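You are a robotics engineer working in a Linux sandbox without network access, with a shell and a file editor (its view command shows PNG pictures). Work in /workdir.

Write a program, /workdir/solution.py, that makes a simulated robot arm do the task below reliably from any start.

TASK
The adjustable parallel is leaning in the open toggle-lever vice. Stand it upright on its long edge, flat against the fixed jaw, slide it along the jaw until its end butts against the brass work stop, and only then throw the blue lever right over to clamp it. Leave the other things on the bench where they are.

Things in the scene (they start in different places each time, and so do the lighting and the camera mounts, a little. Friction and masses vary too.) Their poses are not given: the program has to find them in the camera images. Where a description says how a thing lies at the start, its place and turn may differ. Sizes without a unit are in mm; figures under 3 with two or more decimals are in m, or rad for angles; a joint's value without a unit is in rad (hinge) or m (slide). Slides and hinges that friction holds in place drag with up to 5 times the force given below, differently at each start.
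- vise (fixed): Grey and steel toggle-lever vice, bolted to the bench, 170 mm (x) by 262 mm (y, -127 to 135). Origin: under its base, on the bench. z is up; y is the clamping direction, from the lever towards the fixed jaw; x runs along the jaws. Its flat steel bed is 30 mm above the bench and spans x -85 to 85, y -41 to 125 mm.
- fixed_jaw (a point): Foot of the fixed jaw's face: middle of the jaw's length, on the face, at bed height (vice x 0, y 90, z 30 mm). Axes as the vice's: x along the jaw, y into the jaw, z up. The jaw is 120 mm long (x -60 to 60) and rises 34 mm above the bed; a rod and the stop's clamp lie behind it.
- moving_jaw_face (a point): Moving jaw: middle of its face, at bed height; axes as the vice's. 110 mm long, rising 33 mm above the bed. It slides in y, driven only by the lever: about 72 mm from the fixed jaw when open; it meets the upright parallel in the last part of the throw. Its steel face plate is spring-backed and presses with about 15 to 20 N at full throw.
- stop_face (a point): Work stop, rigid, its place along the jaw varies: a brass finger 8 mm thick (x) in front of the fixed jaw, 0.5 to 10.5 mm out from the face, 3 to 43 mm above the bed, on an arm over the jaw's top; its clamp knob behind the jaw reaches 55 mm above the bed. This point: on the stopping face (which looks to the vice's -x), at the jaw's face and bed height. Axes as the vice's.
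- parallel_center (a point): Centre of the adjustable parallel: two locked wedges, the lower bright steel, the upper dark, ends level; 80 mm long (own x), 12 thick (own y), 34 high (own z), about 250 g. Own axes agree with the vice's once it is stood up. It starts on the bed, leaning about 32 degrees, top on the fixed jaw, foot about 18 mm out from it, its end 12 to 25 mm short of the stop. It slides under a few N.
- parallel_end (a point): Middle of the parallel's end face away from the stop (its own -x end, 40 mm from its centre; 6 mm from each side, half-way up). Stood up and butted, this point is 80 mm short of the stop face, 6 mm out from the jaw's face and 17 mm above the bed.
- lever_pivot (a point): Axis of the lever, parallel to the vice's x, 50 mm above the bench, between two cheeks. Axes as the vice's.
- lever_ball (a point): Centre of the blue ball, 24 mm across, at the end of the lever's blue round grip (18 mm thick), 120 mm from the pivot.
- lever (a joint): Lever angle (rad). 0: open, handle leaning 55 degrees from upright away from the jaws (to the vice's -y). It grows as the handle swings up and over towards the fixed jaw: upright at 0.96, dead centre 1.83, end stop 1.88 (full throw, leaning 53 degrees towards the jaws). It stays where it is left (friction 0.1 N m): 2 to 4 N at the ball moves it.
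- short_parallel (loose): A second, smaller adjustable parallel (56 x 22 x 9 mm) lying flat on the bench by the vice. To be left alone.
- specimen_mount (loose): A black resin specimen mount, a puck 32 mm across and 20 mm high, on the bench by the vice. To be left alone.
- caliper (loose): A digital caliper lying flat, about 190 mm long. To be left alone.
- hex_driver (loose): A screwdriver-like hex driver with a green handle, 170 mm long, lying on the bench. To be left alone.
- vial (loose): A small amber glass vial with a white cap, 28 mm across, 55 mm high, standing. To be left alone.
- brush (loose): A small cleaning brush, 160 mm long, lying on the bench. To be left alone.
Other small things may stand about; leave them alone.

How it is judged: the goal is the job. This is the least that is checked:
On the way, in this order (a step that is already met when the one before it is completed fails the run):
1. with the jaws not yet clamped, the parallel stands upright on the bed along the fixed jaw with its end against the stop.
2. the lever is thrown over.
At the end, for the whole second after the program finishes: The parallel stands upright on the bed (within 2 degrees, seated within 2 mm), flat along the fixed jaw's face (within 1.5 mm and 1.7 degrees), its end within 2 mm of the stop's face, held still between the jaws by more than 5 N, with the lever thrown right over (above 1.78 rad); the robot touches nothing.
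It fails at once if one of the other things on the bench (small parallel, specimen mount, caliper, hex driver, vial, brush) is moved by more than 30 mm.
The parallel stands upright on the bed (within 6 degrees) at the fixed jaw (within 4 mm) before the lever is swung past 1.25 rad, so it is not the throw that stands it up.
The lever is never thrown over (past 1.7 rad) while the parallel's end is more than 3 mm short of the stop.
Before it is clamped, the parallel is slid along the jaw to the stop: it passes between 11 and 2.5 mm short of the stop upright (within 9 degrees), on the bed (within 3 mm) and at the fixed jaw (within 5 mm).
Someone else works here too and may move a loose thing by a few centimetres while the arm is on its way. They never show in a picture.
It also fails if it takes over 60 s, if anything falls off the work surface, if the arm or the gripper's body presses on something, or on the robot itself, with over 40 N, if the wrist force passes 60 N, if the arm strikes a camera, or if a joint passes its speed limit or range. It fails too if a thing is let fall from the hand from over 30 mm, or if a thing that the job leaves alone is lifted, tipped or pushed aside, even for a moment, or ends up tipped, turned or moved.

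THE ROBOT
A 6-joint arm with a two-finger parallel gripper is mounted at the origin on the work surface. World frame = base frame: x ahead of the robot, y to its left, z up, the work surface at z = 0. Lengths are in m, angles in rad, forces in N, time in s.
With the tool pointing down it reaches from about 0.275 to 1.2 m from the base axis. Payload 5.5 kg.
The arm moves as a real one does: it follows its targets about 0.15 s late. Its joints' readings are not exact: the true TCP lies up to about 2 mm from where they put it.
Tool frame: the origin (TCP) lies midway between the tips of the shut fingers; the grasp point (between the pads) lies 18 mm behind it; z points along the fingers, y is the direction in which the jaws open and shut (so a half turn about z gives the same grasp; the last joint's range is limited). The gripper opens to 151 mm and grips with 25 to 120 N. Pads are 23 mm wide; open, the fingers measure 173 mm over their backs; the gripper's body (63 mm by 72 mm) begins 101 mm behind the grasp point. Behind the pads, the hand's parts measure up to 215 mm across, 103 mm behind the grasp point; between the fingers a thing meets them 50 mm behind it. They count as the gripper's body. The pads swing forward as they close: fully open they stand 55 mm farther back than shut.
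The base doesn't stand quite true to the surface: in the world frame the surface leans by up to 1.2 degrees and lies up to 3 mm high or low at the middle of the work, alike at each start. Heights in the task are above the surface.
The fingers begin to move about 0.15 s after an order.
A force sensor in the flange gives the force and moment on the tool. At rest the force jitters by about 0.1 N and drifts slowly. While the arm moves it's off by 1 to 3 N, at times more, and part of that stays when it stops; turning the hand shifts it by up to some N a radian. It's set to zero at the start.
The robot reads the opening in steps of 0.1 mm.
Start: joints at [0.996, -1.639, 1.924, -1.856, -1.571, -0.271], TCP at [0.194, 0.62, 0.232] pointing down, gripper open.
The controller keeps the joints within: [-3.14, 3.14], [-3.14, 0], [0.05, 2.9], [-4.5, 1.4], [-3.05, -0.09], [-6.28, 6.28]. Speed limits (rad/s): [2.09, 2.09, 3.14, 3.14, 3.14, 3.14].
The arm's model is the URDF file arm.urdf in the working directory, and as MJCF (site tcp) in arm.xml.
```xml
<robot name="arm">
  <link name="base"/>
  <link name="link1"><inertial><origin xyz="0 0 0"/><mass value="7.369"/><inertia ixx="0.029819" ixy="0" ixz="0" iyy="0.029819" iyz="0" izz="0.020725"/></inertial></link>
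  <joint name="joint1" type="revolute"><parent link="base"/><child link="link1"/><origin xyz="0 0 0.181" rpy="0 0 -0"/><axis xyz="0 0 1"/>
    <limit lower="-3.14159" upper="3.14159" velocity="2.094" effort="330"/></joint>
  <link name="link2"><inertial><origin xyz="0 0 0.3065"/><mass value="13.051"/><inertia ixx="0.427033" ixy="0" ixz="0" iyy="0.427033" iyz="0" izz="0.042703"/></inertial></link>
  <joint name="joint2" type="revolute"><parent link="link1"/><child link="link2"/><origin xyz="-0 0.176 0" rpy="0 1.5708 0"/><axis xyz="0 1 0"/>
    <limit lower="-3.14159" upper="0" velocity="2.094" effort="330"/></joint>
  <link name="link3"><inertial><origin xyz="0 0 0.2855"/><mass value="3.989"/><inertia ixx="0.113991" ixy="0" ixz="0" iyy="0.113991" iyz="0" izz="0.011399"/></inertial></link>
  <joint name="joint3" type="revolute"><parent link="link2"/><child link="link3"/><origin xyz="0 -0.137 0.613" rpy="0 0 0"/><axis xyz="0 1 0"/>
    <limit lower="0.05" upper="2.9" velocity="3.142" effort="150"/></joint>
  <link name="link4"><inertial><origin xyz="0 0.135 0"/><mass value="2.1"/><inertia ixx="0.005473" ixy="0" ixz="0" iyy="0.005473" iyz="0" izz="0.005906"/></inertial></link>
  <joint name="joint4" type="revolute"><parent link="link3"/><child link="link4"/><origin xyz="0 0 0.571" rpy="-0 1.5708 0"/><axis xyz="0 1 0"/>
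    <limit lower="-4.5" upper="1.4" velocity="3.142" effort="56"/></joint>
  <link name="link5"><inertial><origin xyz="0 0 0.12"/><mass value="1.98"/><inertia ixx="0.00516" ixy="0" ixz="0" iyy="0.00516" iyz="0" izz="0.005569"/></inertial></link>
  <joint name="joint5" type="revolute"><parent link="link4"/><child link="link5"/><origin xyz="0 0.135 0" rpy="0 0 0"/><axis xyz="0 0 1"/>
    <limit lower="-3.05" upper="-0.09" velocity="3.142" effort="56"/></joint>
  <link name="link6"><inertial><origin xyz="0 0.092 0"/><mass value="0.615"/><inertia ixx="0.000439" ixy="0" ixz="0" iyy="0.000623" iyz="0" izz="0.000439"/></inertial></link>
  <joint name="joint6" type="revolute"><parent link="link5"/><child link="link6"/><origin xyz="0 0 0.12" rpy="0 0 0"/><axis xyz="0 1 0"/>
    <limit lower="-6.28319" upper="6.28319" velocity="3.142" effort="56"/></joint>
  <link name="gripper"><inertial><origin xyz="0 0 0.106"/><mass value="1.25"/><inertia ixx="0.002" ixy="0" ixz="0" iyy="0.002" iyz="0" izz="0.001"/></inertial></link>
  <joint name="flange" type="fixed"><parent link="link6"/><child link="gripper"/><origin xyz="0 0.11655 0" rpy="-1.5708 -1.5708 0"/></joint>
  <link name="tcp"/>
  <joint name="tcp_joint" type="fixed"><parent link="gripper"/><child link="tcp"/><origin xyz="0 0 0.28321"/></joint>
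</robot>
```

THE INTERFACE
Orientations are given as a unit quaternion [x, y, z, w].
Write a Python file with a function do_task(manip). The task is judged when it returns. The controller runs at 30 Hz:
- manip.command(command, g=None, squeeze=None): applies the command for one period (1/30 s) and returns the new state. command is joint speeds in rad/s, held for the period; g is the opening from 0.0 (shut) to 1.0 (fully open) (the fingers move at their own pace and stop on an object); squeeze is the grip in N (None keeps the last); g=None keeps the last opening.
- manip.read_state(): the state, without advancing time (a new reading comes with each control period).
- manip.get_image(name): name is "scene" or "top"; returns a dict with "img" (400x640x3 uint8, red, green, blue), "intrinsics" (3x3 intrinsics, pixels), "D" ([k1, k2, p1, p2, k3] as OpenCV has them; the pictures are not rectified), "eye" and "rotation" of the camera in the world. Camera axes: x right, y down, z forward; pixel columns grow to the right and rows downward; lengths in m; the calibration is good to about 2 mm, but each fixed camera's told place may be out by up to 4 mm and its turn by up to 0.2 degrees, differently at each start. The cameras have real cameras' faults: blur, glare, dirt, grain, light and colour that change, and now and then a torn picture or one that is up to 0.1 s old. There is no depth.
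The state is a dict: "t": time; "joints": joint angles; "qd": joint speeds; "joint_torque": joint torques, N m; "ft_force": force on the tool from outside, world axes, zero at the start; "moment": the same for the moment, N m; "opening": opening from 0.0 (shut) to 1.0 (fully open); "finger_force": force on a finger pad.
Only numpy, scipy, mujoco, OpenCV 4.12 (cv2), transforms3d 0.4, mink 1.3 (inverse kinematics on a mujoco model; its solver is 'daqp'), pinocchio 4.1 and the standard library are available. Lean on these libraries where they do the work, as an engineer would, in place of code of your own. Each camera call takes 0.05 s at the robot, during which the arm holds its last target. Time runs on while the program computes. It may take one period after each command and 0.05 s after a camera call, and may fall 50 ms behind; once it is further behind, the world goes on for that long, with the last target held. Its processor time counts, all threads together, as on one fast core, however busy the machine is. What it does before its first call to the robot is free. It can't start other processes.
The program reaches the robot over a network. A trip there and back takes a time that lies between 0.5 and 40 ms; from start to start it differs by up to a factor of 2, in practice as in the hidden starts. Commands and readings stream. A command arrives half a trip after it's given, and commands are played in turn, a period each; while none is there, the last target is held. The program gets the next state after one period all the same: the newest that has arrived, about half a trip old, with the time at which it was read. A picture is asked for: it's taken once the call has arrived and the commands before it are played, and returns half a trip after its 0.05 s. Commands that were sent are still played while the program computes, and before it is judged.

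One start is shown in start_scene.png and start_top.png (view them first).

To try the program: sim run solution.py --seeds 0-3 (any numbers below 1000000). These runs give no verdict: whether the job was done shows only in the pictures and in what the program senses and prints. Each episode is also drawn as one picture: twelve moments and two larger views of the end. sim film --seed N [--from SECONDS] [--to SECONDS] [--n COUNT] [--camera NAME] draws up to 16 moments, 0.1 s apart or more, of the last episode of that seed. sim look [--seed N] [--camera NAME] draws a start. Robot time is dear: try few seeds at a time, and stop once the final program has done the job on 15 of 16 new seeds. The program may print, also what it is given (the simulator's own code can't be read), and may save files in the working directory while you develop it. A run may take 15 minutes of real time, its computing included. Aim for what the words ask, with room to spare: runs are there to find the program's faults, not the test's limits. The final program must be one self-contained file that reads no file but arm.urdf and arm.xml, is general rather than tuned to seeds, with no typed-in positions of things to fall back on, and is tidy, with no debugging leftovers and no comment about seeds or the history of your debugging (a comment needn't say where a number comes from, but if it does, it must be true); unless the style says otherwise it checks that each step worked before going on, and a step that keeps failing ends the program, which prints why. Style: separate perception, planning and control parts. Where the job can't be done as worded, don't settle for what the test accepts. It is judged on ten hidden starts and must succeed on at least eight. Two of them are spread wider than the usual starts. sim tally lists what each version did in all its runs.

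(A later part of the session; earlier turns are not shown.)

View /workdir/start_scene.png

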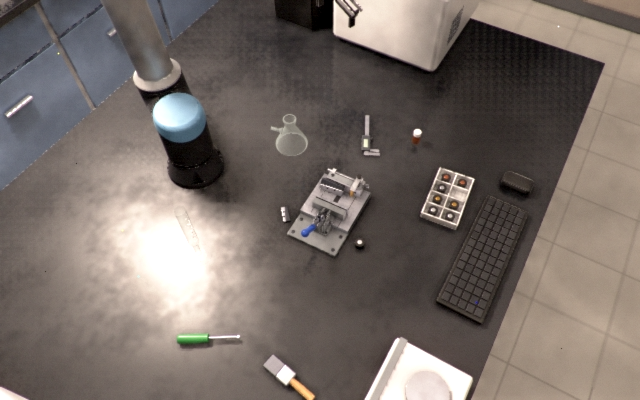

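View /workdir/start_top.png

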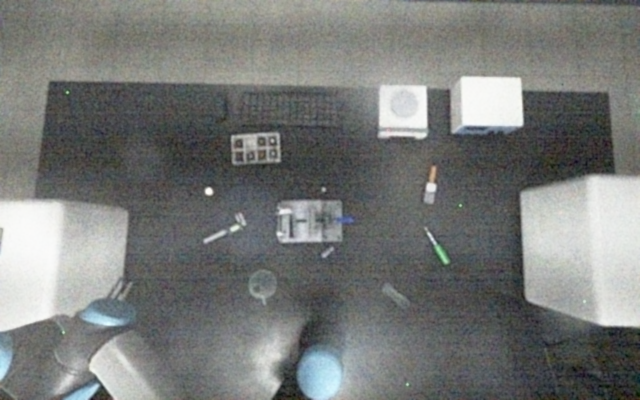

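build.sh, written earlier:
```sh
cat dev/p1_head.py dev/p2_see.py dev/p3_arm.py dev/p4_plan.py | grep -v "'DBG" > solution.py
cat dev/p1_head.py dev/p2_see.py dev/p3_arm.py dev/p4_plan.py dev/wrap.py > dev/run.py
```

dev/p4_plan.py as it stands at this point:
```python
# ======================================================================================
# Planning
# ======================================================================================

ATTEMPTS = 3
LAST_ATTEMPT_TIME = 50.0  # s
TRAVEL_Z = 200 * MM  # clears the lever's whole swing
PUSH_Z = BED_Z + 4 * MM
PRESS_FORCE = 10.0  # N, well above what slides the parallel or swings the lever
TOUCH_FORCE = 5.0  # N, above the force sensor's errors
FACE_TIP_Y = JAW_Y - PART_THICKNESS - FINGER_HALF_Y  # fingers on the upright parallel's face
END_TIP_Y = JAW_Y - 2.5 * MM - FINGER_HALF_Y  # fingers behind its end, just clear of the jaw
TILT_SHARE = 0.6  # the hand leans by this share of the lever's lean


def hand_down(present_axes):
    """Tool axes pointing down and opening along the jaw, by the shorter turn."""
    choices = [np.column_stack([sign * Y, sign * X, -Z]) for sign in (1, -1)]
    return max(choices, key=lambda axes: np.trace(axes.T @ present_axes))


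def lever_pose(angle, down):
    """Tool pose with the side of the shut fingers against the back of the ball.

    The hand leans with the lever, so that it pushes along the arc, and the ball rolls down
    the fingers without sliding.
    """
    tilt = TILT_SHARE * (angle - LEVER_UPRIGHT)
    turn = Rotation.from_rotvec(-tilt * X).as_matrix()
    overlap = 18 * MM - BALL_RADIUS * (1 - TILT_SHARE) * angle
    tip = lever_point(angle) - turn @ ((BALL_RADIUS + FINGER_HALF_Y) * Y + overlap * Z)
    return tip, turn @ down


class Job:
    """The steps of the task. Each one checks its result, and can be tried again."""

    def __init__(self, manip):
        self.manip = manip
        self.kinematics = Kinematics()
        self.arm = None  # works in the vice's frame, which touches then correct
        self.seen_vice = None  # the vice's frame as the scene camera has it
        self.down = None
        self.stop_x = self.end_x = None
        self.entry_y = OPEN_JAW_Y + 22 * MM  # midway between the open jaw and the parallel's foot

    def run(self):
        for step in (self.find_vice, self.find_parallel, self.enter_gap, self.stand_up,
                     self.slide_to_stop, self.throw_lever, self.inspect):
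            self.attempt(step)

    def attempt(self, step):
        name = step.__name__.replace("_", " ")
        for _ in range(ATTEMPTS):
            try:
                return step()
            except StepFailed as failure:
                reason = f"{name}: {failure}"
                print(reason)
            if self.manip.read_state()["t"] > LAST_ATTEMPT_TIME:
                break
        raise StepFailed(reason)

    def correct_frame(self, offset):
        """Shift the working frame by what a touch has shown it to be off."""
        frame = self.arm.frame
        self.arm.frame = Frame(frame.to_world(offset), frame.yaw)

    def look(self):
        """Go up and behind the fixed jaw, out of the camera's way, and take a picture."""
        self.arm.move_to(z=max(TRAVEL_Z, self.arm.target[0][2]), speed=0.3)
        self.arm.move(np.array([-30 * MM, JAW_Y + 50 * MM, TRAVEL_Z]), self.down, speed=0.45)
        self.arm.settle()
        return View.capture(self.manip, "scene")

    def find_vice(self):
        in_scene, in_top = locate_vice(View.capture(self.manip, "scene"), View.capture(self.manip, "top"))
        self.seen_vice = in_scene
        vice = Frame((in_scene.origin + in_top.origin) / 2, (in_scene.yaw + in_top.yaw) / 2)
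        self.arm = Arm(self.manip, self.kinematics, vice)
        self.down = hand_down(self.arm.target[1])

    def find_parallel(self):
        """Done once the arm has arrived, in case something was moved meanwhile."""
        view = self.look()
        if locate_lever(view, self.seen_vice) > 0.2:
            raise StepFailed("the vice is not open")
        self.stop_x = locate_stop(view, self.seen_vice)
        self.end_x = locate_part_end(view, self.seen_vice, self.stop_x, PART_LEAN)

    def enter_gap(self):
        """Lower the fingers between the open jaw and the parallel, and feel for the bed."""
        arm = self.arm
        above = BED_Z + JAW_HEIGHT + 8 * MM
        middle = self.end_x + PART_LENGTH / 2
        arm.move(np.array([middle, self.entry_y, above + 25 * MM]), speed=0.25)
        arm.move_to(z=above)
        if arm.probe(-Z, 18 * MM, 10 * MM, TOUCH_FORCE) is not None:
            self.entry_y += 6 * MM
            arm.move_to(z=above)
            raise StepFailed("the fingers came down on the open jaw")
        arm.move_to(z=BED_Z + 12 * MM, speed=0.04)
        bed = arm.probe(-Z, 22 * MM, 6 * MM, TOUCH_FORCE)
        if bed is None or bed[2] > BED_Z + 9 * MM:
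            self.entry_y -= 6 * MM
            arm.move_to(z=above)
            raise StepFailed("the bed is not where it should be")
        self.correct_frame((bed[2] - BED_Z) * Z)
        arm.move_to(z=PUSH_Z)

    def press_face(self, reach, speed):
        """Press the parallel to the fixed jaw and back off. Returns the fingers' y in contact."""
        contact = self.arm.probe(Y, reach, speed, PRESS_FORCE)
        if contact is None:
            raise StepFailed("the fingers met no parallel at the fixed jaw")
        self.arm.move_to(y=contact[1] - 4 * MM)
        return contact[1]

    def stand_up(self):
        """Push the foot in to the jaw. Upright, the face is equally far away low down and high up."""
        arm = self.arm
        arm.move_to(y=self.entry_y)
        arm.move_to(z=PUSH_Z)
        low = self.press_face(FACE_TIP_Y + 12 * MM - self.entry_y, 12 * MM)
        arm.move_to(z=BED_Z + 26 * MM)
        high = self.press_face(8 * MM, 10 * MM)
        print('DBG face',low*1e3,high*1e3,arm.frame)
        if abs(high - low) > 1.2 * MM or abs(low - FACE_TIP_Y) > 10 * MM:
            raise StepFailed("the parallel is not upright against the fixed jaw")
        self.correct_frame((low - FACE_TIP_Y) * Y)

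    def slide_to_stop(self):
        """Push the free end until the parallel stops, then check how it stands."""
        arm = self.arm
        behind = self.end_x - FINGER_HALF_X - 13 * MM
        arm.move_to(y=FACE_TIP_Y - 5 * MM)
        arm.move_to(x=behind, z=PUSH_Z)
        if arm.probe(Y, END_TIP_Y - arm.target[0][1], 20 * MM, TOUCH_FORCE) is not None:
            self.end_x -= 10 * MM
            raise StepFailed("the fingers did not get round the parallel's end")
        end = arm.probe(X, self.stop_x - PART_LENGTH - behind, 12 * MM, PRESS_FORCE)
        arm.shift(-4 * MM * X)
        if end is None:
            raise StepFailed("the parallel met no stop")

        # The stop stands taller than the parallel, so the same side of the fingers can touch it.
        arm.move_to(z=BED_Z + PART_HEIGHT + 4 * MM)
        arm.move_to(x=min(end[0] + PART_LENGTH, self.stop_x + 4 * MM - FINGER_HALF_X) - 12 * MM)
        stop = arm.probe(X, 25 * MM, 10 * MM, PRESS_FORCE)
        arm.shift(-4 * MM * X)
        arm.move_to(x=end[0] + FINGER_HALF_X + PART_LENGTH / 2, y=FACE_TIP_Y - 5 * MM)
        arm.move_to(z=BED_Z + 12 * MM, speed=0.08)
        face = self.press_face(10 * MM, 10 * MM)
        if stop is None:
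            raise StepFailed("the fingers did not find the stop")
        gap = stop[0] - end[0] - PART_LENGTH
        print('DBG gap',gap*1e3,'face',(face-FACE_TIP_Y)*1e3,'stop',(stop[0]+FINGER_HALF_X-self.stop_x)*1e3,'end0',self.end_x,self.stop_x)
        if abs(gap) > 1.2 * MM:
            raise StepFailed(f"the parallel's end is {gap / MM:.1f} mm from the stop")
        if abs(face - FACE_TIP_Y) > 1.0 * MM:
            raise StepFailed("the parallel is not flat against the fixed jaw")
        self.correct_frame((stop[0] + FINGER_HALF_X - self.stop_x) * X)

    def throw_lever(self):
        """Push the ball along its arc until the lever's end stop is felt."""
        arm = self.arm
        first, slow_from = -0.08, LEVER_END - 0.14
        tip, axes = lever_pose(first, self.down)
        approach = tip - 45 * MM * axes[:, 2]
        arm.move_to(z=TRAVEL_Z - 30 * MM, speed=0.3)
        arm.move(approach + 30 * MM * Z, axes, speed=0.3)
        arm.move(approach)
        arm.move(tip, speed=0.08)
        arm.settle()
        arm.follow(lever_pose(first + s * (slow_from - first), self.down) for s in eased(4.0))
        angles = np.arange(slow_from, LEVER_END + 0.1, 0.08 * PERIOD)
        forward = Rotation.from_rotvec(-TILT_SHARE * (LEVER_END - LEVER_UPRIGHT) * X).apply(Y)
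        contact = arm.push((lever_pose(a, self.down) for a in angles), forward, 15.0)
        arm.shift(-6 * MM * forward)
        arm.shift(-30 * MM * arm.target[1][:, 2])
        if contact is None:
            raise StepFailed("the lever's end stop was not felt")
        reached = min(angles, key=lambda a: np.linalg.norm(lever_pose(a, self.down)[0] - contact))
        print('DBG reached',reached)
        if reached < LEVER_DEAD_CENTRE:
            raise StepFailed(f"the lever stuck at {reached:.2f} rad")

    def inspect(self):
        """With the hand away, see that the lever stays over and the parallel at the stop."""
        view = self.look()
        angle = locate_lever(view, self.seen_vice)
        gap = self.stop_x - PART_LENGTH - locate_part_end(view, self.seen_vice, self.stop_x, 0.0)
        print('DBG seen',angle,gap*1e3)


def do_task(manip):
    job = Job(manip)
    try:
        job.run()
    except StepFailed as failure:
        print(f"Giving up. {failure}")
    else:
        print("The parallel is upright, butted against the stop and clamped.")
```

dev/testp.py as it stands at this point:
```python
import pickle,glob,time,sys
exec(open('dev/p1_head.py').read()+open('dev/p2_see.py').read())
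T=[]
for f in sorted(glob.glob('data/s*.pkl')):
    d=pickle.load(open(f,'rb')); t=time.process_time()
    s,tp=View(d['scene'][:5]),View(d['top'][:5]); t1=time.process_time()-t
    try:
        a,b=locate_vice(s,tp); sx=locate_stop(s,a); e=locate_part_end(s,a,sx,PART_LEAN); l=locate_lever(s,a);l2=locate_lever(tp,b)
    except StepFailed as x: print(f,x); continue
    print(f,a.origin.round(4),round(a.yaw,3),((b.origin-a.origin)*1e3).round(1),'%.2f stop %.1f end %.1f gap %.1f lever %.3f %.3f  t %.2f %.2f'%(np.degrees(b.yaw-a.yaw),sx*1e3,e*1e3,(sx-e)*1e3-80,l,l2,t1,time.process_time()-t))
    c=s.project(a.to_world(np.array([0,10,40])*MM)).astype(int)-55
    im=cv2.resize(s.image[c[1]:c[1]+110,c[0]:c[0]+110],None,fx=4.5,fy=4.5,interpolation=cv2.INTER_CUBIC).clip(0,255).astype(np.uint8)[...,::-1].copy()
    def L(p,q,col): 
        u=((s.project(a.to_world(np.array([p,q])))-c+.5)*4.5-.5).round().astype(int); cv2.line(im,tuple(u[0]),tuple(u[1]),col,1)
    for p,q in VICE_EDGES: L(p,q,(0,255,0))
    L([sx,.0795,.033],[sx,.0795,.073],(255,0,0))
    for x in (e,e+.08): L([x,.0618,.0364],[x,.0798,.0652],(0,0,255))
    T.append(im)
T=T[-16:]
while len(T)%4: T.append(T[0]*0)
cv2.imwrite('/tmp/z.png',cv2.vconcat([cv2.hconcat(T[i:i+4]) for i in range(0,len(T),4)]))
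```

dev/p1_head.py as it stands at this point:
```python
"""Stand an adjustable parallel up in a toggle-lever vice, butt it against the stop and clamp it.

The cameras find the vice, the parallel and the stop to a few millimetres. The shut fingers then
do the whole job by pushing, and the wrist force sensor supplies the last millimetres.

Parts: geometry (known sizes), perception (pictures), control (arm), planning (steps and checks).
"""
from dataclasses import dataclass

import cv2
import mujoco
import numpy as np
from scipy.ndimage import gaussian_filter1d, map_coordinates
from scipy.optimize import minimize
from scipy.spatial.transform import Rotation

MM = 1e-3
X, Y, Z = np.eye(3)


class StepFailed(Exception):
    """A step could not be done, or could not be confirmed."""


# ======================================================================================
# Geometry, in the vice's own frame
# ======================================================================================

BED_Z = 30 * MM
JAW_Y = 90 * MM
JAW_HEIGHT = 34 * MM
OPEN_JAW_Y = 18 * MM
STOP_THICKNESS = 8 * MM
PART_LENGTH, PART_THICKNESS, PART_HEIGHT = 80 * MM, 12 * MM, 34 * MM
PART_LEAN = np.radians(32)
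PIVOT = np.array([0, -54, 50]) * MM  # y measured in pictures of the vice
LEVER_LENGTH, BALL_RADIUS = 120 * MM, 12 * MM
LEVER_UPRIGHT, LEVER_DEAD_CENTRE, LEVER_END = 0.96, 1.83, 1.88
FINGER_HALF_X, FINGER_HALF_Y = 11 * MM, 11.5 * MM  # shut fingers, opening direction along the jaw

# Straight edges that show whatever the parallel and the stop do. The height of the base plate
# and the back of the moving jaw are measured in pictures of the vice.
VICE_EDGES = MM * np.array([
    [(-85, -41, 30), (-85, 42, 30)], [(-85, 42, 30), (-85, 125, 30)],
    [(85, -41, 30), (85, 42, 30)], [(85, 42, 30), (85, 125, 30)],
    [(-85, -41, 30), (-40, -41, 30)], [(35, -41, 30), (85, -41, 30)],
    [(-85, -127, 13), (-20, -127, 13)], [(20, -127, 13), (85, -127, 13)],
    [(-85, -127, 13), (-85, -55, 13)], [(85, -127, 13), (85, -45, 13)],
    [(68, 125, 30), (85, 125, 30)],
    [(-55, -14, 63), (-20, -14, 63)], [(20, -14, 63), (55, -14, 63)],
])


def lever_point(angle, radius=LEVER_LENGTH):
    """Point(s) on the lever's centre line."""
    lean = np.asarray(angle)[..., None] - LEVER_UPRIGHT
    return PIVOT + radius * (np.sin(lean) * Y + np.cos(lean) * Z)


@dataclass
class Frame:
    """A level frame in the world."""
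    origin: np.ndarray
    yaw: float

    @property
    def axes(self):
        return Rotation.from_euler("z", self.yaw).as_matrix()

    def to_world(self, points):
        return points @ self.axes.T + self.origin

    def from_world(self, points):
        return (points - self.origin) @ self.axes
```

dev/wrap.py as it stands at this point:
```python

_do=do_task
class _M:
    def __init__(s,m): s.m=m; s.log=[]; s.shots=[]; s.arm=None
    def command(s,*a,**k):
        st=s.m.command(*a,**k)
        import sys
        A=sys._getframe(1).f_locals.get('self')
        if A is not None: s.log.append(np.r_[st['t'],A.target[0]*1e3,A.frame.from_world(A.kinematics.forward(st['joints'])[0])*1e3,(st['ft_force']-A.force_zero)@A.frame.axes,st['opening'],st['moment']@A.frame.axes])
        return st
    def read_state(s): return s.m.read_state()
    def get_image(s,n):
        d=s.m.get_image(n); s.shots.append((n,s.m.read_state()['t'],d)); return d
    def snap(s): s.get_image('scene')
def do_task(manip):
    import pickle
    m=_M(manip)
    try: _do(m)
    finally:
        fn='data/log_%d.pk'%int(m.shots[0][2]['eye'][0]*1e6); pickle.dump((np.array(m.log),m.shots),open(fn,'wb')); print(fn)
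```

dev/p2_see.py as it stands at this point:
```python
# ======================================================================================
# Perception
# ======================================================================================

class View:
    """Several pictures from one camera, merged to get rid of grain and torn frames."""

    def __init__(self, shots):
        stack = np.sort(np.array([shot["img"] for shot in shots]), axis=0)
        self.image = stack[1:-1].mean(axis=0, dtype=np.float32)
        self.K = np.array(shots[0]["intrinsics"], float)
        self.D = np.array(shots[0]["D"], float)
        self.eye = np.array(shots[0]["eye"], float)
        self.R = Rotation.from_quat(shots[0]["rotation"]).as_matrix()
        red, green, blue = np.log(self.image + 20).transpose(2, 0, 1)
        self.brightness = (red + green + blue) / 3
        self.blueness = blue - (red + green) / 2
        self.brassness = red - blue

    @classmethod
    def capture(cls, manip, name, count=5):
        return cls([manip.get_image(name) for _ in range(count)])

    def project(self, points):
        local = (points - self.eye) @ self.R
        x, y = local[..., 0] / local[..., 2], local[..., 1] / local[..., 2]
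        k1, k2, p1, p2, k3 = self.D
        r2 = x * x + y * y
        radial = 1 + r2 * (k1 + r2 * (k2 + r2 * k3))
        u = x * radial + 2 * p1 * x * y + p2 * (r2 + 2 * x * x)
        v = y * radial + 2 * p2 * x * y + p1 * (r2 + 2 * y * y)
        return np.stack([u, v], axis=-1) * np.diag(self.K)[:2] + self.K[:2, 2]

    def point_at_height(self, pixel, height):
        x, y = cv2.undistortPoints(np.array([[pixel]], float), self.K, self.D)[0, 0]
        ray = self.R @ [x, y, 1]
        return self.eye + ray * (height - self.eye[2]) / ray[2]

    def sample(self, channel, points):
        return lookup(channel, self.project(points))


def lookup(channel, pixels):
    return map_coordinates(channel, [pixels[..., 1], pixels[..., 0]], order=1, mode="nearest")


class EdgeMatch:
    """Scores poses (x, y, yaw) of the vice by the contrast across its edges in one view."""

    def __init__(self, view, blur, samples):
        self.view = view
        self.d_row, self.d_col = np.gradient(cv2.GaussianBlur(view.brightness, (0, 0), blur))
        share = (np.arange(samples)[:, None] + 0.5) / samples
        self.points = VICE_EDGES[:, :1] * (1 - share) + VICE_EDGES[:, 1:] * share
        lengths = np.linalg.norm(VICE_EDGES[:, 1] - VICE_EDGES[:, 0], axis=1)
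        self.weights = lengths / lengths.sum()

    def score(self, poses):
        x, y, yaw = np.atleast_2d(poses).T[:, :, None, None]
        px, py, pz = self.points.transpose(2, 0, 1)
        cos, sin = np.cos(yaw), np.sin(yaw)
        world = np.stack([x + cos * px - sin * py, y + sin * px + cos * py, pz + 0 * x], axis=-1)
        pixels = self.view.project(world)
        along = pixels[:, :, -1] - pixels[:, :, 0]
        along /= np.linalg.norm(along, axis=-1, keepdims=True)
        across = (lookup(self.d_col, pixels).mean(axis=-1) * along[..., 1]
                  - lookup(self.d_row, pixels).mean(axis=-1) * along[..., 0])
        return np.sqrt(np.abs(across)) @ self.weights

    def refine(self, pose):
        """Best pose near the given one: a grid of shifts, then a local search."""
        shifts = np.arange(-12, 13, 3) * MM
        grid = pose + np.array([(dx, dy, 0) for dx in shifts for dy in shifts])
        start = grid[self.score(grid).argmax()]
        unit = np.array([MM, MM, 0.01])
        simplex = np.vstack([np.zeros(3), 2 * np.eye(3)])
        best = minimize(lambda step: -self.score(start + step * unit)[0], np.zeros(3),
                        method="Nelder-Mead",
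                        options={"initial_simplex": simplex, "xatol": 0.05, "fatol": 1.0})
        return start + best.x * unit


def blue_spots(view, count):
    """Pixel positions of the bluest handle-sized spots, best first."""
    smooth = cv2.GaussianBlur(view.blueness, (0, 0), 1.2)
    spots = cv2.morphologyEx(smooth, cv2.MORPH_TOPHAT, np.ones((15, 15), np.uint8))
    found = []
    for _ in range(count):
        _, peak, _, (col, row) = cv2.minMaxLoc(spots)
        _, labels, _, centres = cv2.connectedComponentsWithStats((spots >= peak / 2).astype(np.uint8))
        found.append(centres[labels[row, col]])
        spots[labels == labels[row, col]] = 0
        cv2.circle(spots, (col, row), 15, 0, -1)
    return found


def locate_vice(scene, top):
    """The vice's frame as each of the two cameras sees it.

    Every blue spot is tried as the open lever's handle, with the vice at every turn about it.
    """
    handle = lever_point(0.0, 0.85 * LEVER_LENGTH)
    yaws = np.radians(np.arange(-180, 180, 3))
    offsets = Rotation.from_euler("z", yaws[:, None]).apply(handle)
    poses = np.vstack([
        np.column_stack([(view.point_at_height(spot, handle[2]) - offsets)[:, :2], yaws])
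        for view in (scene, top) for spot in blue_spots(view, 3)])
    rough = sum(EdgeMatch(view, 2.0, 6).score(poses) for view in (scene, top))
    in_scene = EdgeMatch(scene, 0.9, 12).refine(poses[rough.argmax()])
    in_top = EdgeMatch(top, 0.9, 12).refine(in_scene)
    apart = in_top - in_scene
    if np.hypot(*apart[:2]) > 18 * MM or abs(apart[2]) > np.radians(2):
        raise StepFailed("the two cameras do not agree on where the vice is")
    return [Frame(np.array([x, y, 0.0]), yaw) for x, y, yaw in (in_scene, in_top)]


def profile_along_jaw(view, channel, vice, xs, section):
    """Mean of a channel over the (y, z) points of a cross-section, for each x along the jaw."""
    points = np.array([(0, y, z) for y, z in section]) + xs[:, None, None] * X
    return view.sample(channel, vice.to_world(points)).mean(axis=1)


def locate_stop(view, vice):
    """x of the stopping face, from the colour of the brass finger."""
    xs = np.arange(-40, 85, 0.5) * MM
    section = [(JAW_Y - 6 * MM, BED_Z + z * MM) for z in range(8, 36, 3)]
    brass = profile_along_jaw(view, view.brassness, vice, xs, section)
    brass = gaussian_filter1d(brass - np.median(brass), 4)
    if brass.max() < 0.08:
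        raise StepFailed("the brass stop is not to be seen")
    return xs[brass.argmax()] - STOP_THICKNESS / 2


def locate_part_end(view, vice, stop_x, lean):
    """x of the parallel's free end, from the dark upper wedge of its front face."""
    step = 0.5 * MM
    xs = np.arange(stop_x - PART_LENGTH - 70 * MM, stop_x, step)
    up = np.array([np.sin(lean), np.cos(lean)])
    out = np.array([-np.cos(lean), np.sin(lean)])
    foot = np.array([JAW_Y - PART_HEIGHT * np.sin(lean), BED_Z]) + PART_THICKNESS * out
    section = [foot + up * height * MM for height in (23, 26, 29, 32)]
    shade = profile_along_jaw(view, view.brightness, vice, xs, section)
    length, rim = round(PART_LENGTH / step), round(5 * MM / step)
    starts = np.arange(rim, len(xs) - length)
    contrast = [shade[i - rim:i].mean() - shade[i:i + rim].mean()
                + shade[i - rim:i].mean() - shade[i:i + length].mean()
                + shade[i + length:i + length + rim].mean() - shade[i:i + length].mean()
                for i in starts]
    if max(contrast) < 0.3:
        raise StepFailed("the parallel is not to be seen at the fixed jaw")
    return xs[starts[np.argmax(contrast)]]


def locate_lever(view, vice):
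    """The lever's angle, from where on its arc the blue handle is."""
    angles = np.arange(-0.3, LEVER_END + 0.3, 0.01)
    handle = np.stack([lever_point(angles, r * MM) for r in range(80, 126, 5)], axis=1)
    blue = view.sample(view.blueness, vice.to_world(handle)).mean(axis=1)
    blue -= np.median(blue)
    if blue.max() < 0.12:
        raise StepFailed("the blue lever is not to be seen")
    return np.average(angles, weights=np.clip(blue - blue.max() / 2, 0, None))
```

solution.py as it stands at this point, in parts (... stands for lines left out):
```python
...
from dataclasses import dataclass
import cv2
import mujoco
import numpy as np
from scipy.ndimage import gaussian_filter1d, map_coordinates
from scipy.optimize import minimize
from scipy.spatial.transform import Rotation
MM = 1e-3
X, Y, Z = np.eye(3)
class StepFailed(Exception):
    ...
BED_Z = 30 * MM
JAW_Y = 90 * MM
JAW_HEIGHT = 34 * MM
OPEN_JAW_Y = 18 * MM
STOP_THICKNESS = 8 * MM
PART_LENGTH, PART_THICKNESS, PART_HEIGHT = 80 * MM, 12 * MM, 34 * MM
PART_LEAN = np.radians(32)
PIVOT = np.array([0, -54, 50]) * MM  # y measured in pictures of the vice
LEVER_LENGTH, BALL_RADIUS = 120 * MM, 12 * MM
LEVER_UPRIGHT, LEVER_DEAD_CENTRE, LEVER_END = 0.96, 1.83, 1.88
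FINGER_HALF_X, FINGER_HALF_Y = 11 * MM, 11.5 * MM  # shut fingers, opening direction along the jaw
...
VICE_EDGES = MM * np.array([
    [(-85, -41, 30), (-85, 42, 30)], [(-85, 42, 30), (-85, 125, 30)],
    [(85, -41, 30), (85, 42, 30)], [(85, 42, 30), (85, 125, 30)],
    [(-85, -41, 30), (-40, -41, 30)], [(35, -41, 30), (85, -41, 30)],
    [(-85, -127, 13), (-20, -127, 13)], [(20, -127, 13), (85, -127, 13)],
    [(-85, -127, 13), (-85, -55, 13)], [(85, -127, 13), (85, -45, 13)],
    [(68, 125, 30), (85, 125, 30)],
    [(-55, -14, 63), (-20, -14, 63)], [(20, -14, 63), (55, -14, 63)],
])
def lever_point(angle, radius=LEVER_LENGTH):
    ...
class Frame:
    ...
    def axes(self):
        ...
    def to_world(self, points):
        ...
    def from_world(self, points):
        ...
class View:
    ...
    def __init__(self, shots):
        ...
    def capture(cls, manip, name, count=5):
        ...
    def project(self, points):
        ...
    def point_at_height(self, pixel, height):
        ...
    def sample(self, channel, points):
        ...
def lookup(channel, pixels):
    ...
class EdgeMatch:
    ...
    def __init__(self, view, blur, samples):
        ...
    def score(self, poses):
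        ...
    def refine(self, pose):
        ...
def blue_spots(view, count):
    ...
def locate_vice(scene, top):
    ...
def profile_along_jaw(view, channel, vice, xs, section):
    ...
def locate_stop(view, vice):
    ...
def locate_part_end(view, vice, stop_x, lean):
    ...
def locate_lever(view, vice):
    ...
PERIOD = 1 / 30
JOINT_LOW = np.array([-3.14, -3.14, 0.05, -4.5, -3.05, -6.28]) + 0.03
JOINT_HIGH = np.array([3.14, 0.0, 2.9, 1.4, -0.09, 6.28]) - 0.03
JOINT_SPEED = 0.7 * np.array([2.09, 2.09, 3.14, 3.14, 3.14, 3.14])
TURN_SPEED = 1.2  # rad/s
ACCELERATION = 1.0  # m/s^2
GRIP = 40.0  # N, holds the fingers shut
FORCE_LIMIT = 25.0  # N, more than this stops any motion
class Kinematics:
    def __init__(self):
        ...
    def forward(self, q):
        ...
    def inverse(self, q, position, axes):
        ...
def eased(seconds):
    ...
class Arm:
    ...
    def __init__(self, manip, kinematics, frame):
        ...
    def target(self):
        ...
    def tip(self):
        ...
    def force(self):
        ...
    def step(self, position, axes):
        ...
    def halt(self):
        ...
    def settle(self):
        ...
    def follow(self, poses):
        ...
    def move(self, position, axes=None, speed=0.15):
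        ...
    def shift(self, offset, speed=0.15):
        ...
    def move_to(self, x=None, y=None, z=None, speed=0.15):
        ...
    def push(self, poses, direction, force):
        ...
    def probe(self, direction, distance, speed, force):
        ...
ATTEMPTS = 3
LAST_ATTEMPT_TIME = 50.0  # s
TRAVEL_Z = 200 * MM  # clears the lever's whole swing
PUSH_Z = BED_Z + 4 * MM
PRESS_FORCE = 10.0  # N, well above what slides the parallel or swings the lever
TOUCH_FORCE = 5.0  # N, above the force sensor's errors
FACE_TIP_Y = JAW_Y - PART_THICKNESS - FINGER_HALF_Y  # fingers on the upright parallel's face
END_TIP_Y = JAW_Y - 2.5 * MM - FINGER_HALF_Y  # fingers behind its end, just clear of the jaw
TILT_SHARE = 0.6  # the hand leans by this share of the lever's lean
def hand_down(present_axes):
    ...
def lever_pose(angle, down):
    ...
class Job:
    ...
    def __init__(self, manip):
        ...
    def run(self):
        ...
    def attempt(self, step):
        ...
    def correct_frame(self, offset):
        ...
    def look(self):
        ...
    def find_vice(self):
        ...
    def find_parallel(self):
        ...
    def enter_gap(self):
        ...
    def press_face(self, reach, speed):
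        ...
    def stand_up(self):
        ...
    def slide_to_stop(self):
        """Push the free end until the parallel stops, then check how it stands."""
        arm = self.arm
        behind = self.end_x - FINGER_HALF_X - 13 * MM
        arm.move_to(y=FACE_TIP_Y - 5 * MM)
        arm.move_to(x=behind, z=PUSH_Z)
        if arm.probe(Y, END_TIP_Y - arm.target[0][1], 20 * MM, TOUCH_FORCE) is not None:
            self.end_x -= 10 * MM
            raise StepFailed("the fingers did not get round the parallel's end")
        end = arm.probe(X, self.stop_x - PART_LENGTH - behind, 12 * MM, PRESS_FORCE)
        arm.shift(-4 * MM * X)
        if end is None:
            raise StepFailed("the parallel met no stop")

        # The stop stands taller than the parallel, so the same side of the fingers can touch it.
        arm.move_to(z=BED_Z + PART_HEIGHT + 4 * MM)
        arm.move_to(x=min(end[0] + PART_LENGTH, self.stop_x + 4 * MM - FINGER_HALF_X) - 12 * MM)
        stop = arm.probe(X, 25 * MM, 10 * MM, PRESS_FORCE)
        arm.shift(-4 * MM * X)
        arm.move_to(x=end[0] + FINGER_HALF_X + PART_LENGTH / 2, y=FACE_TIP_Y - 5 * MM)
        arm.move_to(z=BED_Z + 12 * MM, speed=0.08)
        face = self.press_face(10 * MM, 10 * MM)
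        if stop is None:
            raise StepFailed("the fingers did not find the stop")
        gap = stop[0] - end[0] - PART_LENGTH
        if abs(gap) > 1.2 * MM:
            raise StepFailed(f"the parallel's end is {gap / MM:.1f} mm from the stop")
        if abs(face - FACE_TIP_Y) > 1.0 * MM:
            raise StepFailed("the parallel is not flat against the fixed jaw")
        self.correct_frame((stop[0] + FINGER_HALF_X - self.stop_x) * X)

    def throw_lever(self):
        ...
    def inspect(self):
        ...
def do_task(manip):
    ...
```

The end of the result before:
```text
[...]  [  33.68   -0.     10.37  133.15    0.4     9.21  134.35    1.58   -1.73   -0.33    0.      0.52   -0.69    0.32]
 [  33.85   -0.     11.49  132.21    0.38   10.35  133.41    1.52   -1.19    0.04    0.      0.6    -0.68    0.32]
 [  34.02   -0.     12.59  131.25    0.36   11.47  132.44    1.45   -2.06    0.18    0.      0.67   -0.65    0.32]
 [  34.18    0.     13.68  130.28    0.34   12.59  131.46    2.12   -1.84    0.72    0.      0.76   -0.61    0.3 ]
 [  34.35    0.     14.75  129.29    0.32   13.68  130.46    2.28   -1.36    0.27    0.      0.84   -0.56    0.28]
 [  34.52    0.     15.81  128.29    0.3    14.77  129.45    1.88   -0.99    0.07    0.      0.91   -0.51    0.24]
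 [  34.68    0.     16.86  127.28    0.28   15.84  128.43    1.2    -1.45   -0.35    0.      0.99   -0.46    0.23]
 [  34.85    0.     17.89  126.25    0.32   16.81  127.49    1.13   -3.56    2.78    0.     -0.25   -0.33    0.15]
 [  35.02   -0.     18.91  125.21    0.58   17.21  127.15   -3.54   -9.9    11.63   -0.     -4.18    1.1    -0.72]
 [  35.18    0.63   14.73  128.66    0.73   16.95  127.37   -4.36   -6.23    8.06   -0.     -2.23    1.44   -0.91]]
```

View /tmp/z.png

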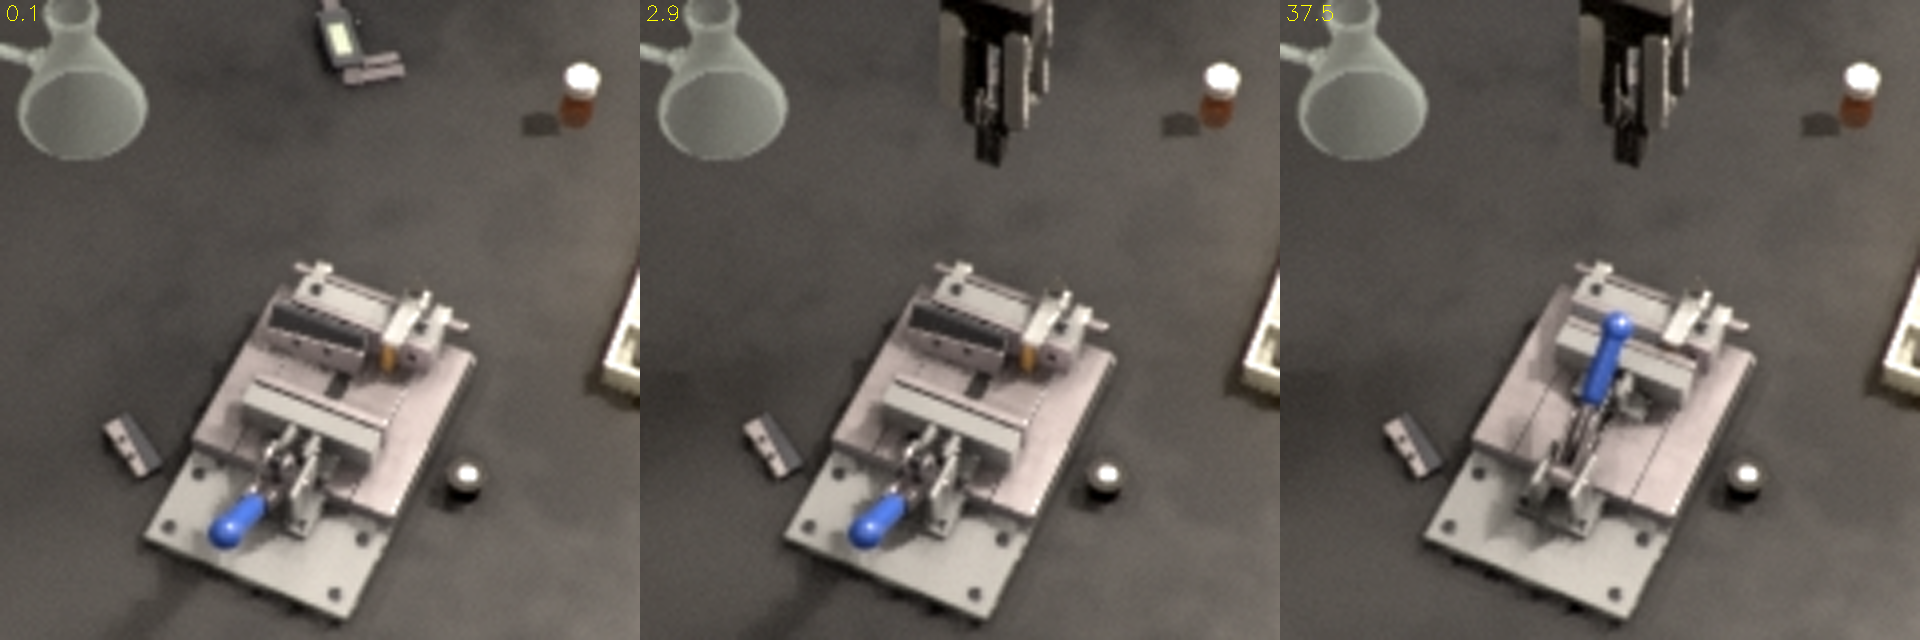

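```bash
cd /workdir; python - <<'E'
s=open('dev/p4_plan.py').read()
def R(a,b):
    global s
    assert a in s,a
    s=s.replace(a,b)
R("LAST_ATTEMPT_TIME = 50.0  # s","LAST_ATTEMPT_TIME = 45.0  # s, leaves time for the longest step")
R("self.slide_to_stop, self.throw_lever, self.inspect):","self.slide_to_stop, self.throw_lever):")
R("""        arm.move_to(z=TRAVEL_Z - 30 * MM, speed=0.3)
        arm.move(approach + 30 * MM * Z, axes, speed=0.3)
        arm.move(approach)
""","""        arm.move_to(z=TRAVEL_Z, speed=0.3)
        arm.move(np.array([*approach[:2], TRAVEL_Z]), axes, speed=0.35)
        arm.move(approach, speed=0.25)
""")
a=s.index("\n    def inspect"); b=s.index("\n\ndef do_task")
s=s[:a]+"""        # The camera looks along the end of the arc, so it only tells whether the lever stayed over.
        angle = locate_lever(self.look(), self.seen_vice)
        print('DBG seen',angle)
        if angle < LEVER_END - 0.3:
            raise StepFailed("the lever did not stay over")

    def withdraw(self):
        \"\"\"Lift the hand clear of the vice.\"\"\"
        if self.arm is not None:
            self.arm.move_to(z=max(TRAVEL_Z, self.arm.target[0][2]), speed=0.3)
"""+s[b:]
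R("""        self.arm.move_to(z=max(TRAVEL_Z, self.arm.target[0][2]), speed=0.3)
        self.arm.move(np""","""        self.withdraw()
        self.arm.move(np""")
R("""        arm.move_to(z=TRAVEL_Z, speed=0.3)
""","""        self.withdraw()
""")
R("""        print(f"Giving up. {failure}")
""","""        print(f"Giving up. {failure}")
        with suppress(StepFailed):
            job.withdraw()
""")
R("abs(gap) > 1.2 * MM","not -2.5 * MM < gap < 0.5 * MM")
open('dev/p4_plan.py','w').write(s)
s=open('dev/p1_head.py').read()
R("from dataclasses","from contextlib import suppress\nfrom dataclasses")
open('dev/p1_head.py','w').write(s)
E
sh dev/build.sh; time sim run dev/run.py --seeds 20-23
```

```text
seed 20: ran (39.76 s, 0.05 s of it while the program computed)
  peaks (forces smoothed over 0.04 s; joint_speed as a share of its limit): {'wrist_N': 26.22, 'joint_speed': 0.44}
  printed:
    DBG face 69.52269966614392 69.48351420563601 Frame(origin=array([ 0.56030481, -0.06193546, -0.00211698]), yaw=np.float64(0.008254942564027541))
    DBG gap -1.1592844839828227 face -0.0825029493264906 stop -3.0189140463415707 end0 -0.06299999999999996 0.0335
    DBG reached 1.8866666666666625
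    DBG seen 1.9529675616596531
    The parallel is upright, butted against the stop and clamped.
    data/log_961840.pk
seed 21: ran (38.48 s, 0.06 s of it while the program computed)
  peaks (forces smoothed over 0.04 s; joint_speed as a share of its limit): {'wrist_N': 20.05, 'joint_speed': 0.54}
  printed:
    DBG face 60.59752702258271 60.755194016417555 Frame(origin=array([ 0.56385605,  0.10845184, -0.00230053]), yaw=np.float64(-0.24938129736333992))
    DBG gap -1.362317990297679 face 0.034138001959824193 stop -2.347658502647586 end0 -0.053999999999999965 0.039999999999999994
    DBG reached 1.883999999999996
    DBG seen 1.9138444392055838
    The parallel is upright, butted against the stop and clamped.
    data/log_950910.pk
seed 22: ran (40.03 s, 0.05 s of it while the program computed)
  peaks (forces smoothed over 0.04 s; joint_speed as a share of its limit): {'wrist_N': 20.04, 'joint_speed': 0.41}
  printed:
    DBG face 65.90771724085792 65.85724129183106 Frame(origin=array([ 0.60856589,  0.09139633, -0.00252688]), yaw=np.float64(0.08688192542686363))
    DBG gap -1.1954492810703905 face -0.05510960104301854 stop 0.2585572919200918 end0 -0.06949999999999996 0.0345
    DBG reached 1.883999999999996
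    DBG seen 1.8629747465913897
    The parallel is upright, butted against the stop and clamped.
    data/log_962472.pk
seed 23: ran (40.03 s, 0.05 s of it while the program computed)
  peaks (forces smoothed over 0.04 s; joint_speed as a share of its limit): {'wrist_N': 22.04, 'joint_speed': 0.42}
  printed:
    DBG face 66.70307491588777 66.69262790414251 Frame(origin=array([ 0.62225737, -0.05877644, -0.00331086]), yaw=np.float64(-0.23591277120660248))
    DBG gap -1.1795128693881107 face -0.06804970065385496 stop -0.9357877015776089 end0 -0.05649999999999997 0.039999999999999994
    DBG reached 1.8866666666666625
    DBG seen 1.8971135619388173
    The parallel is upright, butted against the stop and clamped.
    data/log_956403.pk
seed 20 drawn, picture: /workdir/pics/film_22_20.png
seed 21 drawn, picture: /workdir/pics/film_22_21.png
seed 22 drawn, picture: /workdir/pics/film_22_22.png
seed 23 drawn, picture: /workdir/pics/film_22_23.png
4 run

real	2m24.854s
user	0m0.058s
sys	0m0.019s
```

```bash
cd /workdir; python - <<'E'
s=open('dev/run.py').read()
s=s.replace("""        arm.shift(-4 * MM * X)
        arm.move_to(x=end[0] + FINGER""","""        arm.shift(-4 * MM * X)
        arm.move_to(z=.1); arm.move_to(x=end[0]+.120); arm.move_to(z=BED_Z+.038,speed=.04)
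        hi=arm.probe(-X,.02,.01,10); arm.move_to(x=end[0]+.120); arm.move_to(y=.055); arm.move_to(z=.034)
        print('far side high',(hi[0]-end[0])*1e3,'near high',(stop[0]-end[0])*1e3)
        arm.move_to(x=end[0]+.060,y=.055); arm.move_to(x=end[0]+.120); arm.move_to(y=END_TIP_Y)
        lo=arm.probe(-X,.02,.01,10); print('far side low',(lo[0]-end[0])*1e3); arm.move_to(x=end[0]+.120); arm.move_to(z=.12); raise SystemExit
        arm.move_to(x=end[0] + FINGER""").replace("    try: _do(m)\n","    try: _do(m)\n    except SystemExit: pass\n")
open('dev/exp2.py','w').write(s)
E
sim run dev/exp2.py --seeds 3
cat > dev/margins.py <<'E'
import pickle,glob
src=open('dev/p1_head.py').read()+open('dev/p2_see.py').read()
src=src.replace("    if brass.max() <","    print(' brass %.2f'%brass.max(),end='')\n    if brass.max() <").replace("    if max(contrast) <","    print(' part %.2f'%max(contrast),end='')\n    if max(contrast) <").replace("    if blue.max() <","    print(' blue %.2f'%blue.max(),end='')\n    if blue.max() <").replace("    in_scene = Edge","    b=rough.argmax(); far=(np.hypot(*(poses-poses[b])[:,:2].T)>.03); print(' rough %.2f next %.2f'%(rough[b],rough[far].max()),end='')\n    in_scene = Edge")
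exec(src)
D=[(f,pickle.load(open(f,'rb'))) for f in sorted(glob.glob('data/s*.pkl')+glob.glob('data/cap*.pkl'))]
for f in sorted(glob.glob('data/log*')):
    S=pickle.load(open(f,'rb'))[1]; D.append((f,{n:[d for m,t,d in S if m==n] for n in ('scene','top')}))
for f,d in D:
    print(f,end='')
    s,t=View(d['scene'][:5]),View(d['top'][:5]); a,b=locate_vice(s,t)
    if len(d['scene'])>=10: s=View(d['scene'][5:10])
    sx=locate_stop(s,a); e=locate_part_end(s,a,sx,PART_LEAN); l=locate_lever(s,a)
    if len(d['scene'])>=15: locate_lever(View(d['scene'][10:15]),a)
    print(' | gap %.1f lever %.2f'%((sx-e)*1e3-80,l),a.origin[:2].round(2),'yaw %.0f'%np.degrees(a.yaw),((b.origin-a.origin)[:2]*1e3).round(),'%.1f'%np.degrees(a.yaw-b.yaw))
E
python dev/margins.py
```

View /workdir/pics/film_22_21.png

```text
seed 3: ran (31.82 s, 0.06 s of it while the program computed)
  peaks (forces smoothed over 0.04 s; joint_speed as a share of its limit): {'wrist_N': 21.05, 'joint_speed': 0.41}
  printed:
    DBG face 67.39495368067327 67.49893627600117 Frame(origin=array([ 0.57520594,  0.02183175, -0.00212695]), yaw=np.float64(0.049858858988970425))
    far side high 115.20355087957496 near high 78.8269095876183
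    far side low 119.15938944558013
    data/log_967516.pk
seed 3 drawn, picture: /workdir/pics/film_23_3.png
1 run
data/s000.pkl rough 0.53 next 0.34 brass 0.19 part 1.24 blue 0.46 | gap 16.0 lever 0.00 [ 0.59 -0.06] yaw -17 [ 7. -1.] -0.1
data/s001.pkl rough 0.56 next 0.33 brass 0.37 part 1.97 blue 0.62 | gap 16.5 lever 0.02 [0.65 0.09] yaw 15 [-6.  8.] -0.2
data/s002.pkl rough 0.66 next 0.33 brass 0.30 part 2.24 blue 0.72 | gap 20.5 lever -0.01 [0.58 0.07] yaw -14 [ 4. -3.] -0.1
data/s003.pkl rough 0.69 next 0.30 brass 0.37 part 1.32 blue 0.70 | gap 14.0 lever 0.02 [0.58 0.02] yaw 3 [-1.  2.] 0.2
data/s004.pkl rough 0.66 next 0.34 brass 0.37 part 0.80 blue 0.70 | gap 14.0 lever -0.02 [ 0.58 -0.02] yaw -15 [ 0. -2.] 0.4
data/s005.pkl rough 0.59 next 0.36 brass 0.33 part 2.02 blue 0.73 | gap 23.5 lever -0.02 [0.57 0.12] yaw -8 [-1.  3.] -0.4
data/s006.pkl rough 0.65 next 0.39 brass 0.25 part 1.20 blue 0.67 | gap 15.0 lever -0.01 [ 0.66 -0.11] yaw -4 [-4. -0.] -0.0
data/s007.pkl rough 0.64 next 0.33 brass 0.36 part 0.51 blue 0.70 | gap 14.5 lever 0.01 [0.52 0.16] yaw -9 [-1. -2.] -0.1
data/s008.pkl rough 0.62 next 0.31 brass 0.35 part 0.82 blue 0.50 | gap 22.0 lever -0.02 [0.53 0.07] yaw 10 [-8.  6.] 0.2
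data/s009.pkl rough 0.60 next 0.32 brass 0.32 part 2.36 blue 0.60 | gap 21.5 lever 0.00 [ 0.65 -0.05] yaw 9 [ 5. -2.] -0.3
data/s010.pkl rough 0.62 next 0.32 brass 0.30 part 1.62 blue 0.63 | gap 17.5 lever -0.01 [ 0.67 -0.06] yaw -12 [-6. -2.] 0.2
data/s011.pkl rough 0.57 next 0.27 brass 0.39 part 0.34 blue 0.78 | gap 11.5 lever 0.00 [0.53 0.11] yaw -16 [-2.  2.] 0.5
data/s012.pkl rough 0.59 next 0.30 brass 0.25 part 0.83 blue 0.60 | gap 13.0 lever 0.01 [ 0.51 -0.01] yaw -11 [-6.  7.] 0.1
data/s013.pkl rough 0.60 next 0.33 brass 0.21 part 1.80 blue 0.70 | gap 10.0 lever -0.02 [ 0.59 -0.03] yaw -8 [1. 3.] -0.1
data/s014.pkl rough 0.62 next 0.32 brass 0.43 part 0.61 blue 0.73 | gap 24.0 lever 0.02 [ 0.51 -0.08] yaw 12 [-1. -0.] -0.2
data/s015.pkl rough 0.63 next 0.30 brass 0.36 part 0.96 blue 0.71 | gap 19.5 lever -0.00 [0.57 0.04] yaw -16 [-3.  2.] 0.1
data/log_950910.pk rough 0.56 next 0.29 brass 0.27 part 0.58 blue 0.49 blue 0.47 | gap 14.0 lever -0.00 [0.56 0.11] yaw -14 [3. 1.] 0.3
data/log_956403.pk rough 0.64 next 0.38 brass 0.32 part 1.33 blue 0.75 blue 0.74 | gap 16.5 lever -0.01 [ 0.62 -0.06] yaw -13 [ 0. -4.] 0.4
data/log_961840.pk rough 0.66 next 0.34 brass 0.39 part 0.85 blue 0.76 blue 0.72 | gap 16.5 lever -0.02 [ 0.56 -0.06] yaw 0 [-5.  2.] -0.0
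data/log_962472.pk rough 0.69 next 0.34 brass 0.40 part 1.17 blue 0.64 blue 0.72 | gap 24.0 lever 0.01 [0.61 0.09] yaw 5 [ 2. -1.] 0.3
data/log_967516.pk rough 0.69 next 0.30 brass 0.38 part 1.51 blue 0.70 | gap 14.0 lever 0.02 [0.58 0.02] yaw 3 [-1.  1.] 0.2
```

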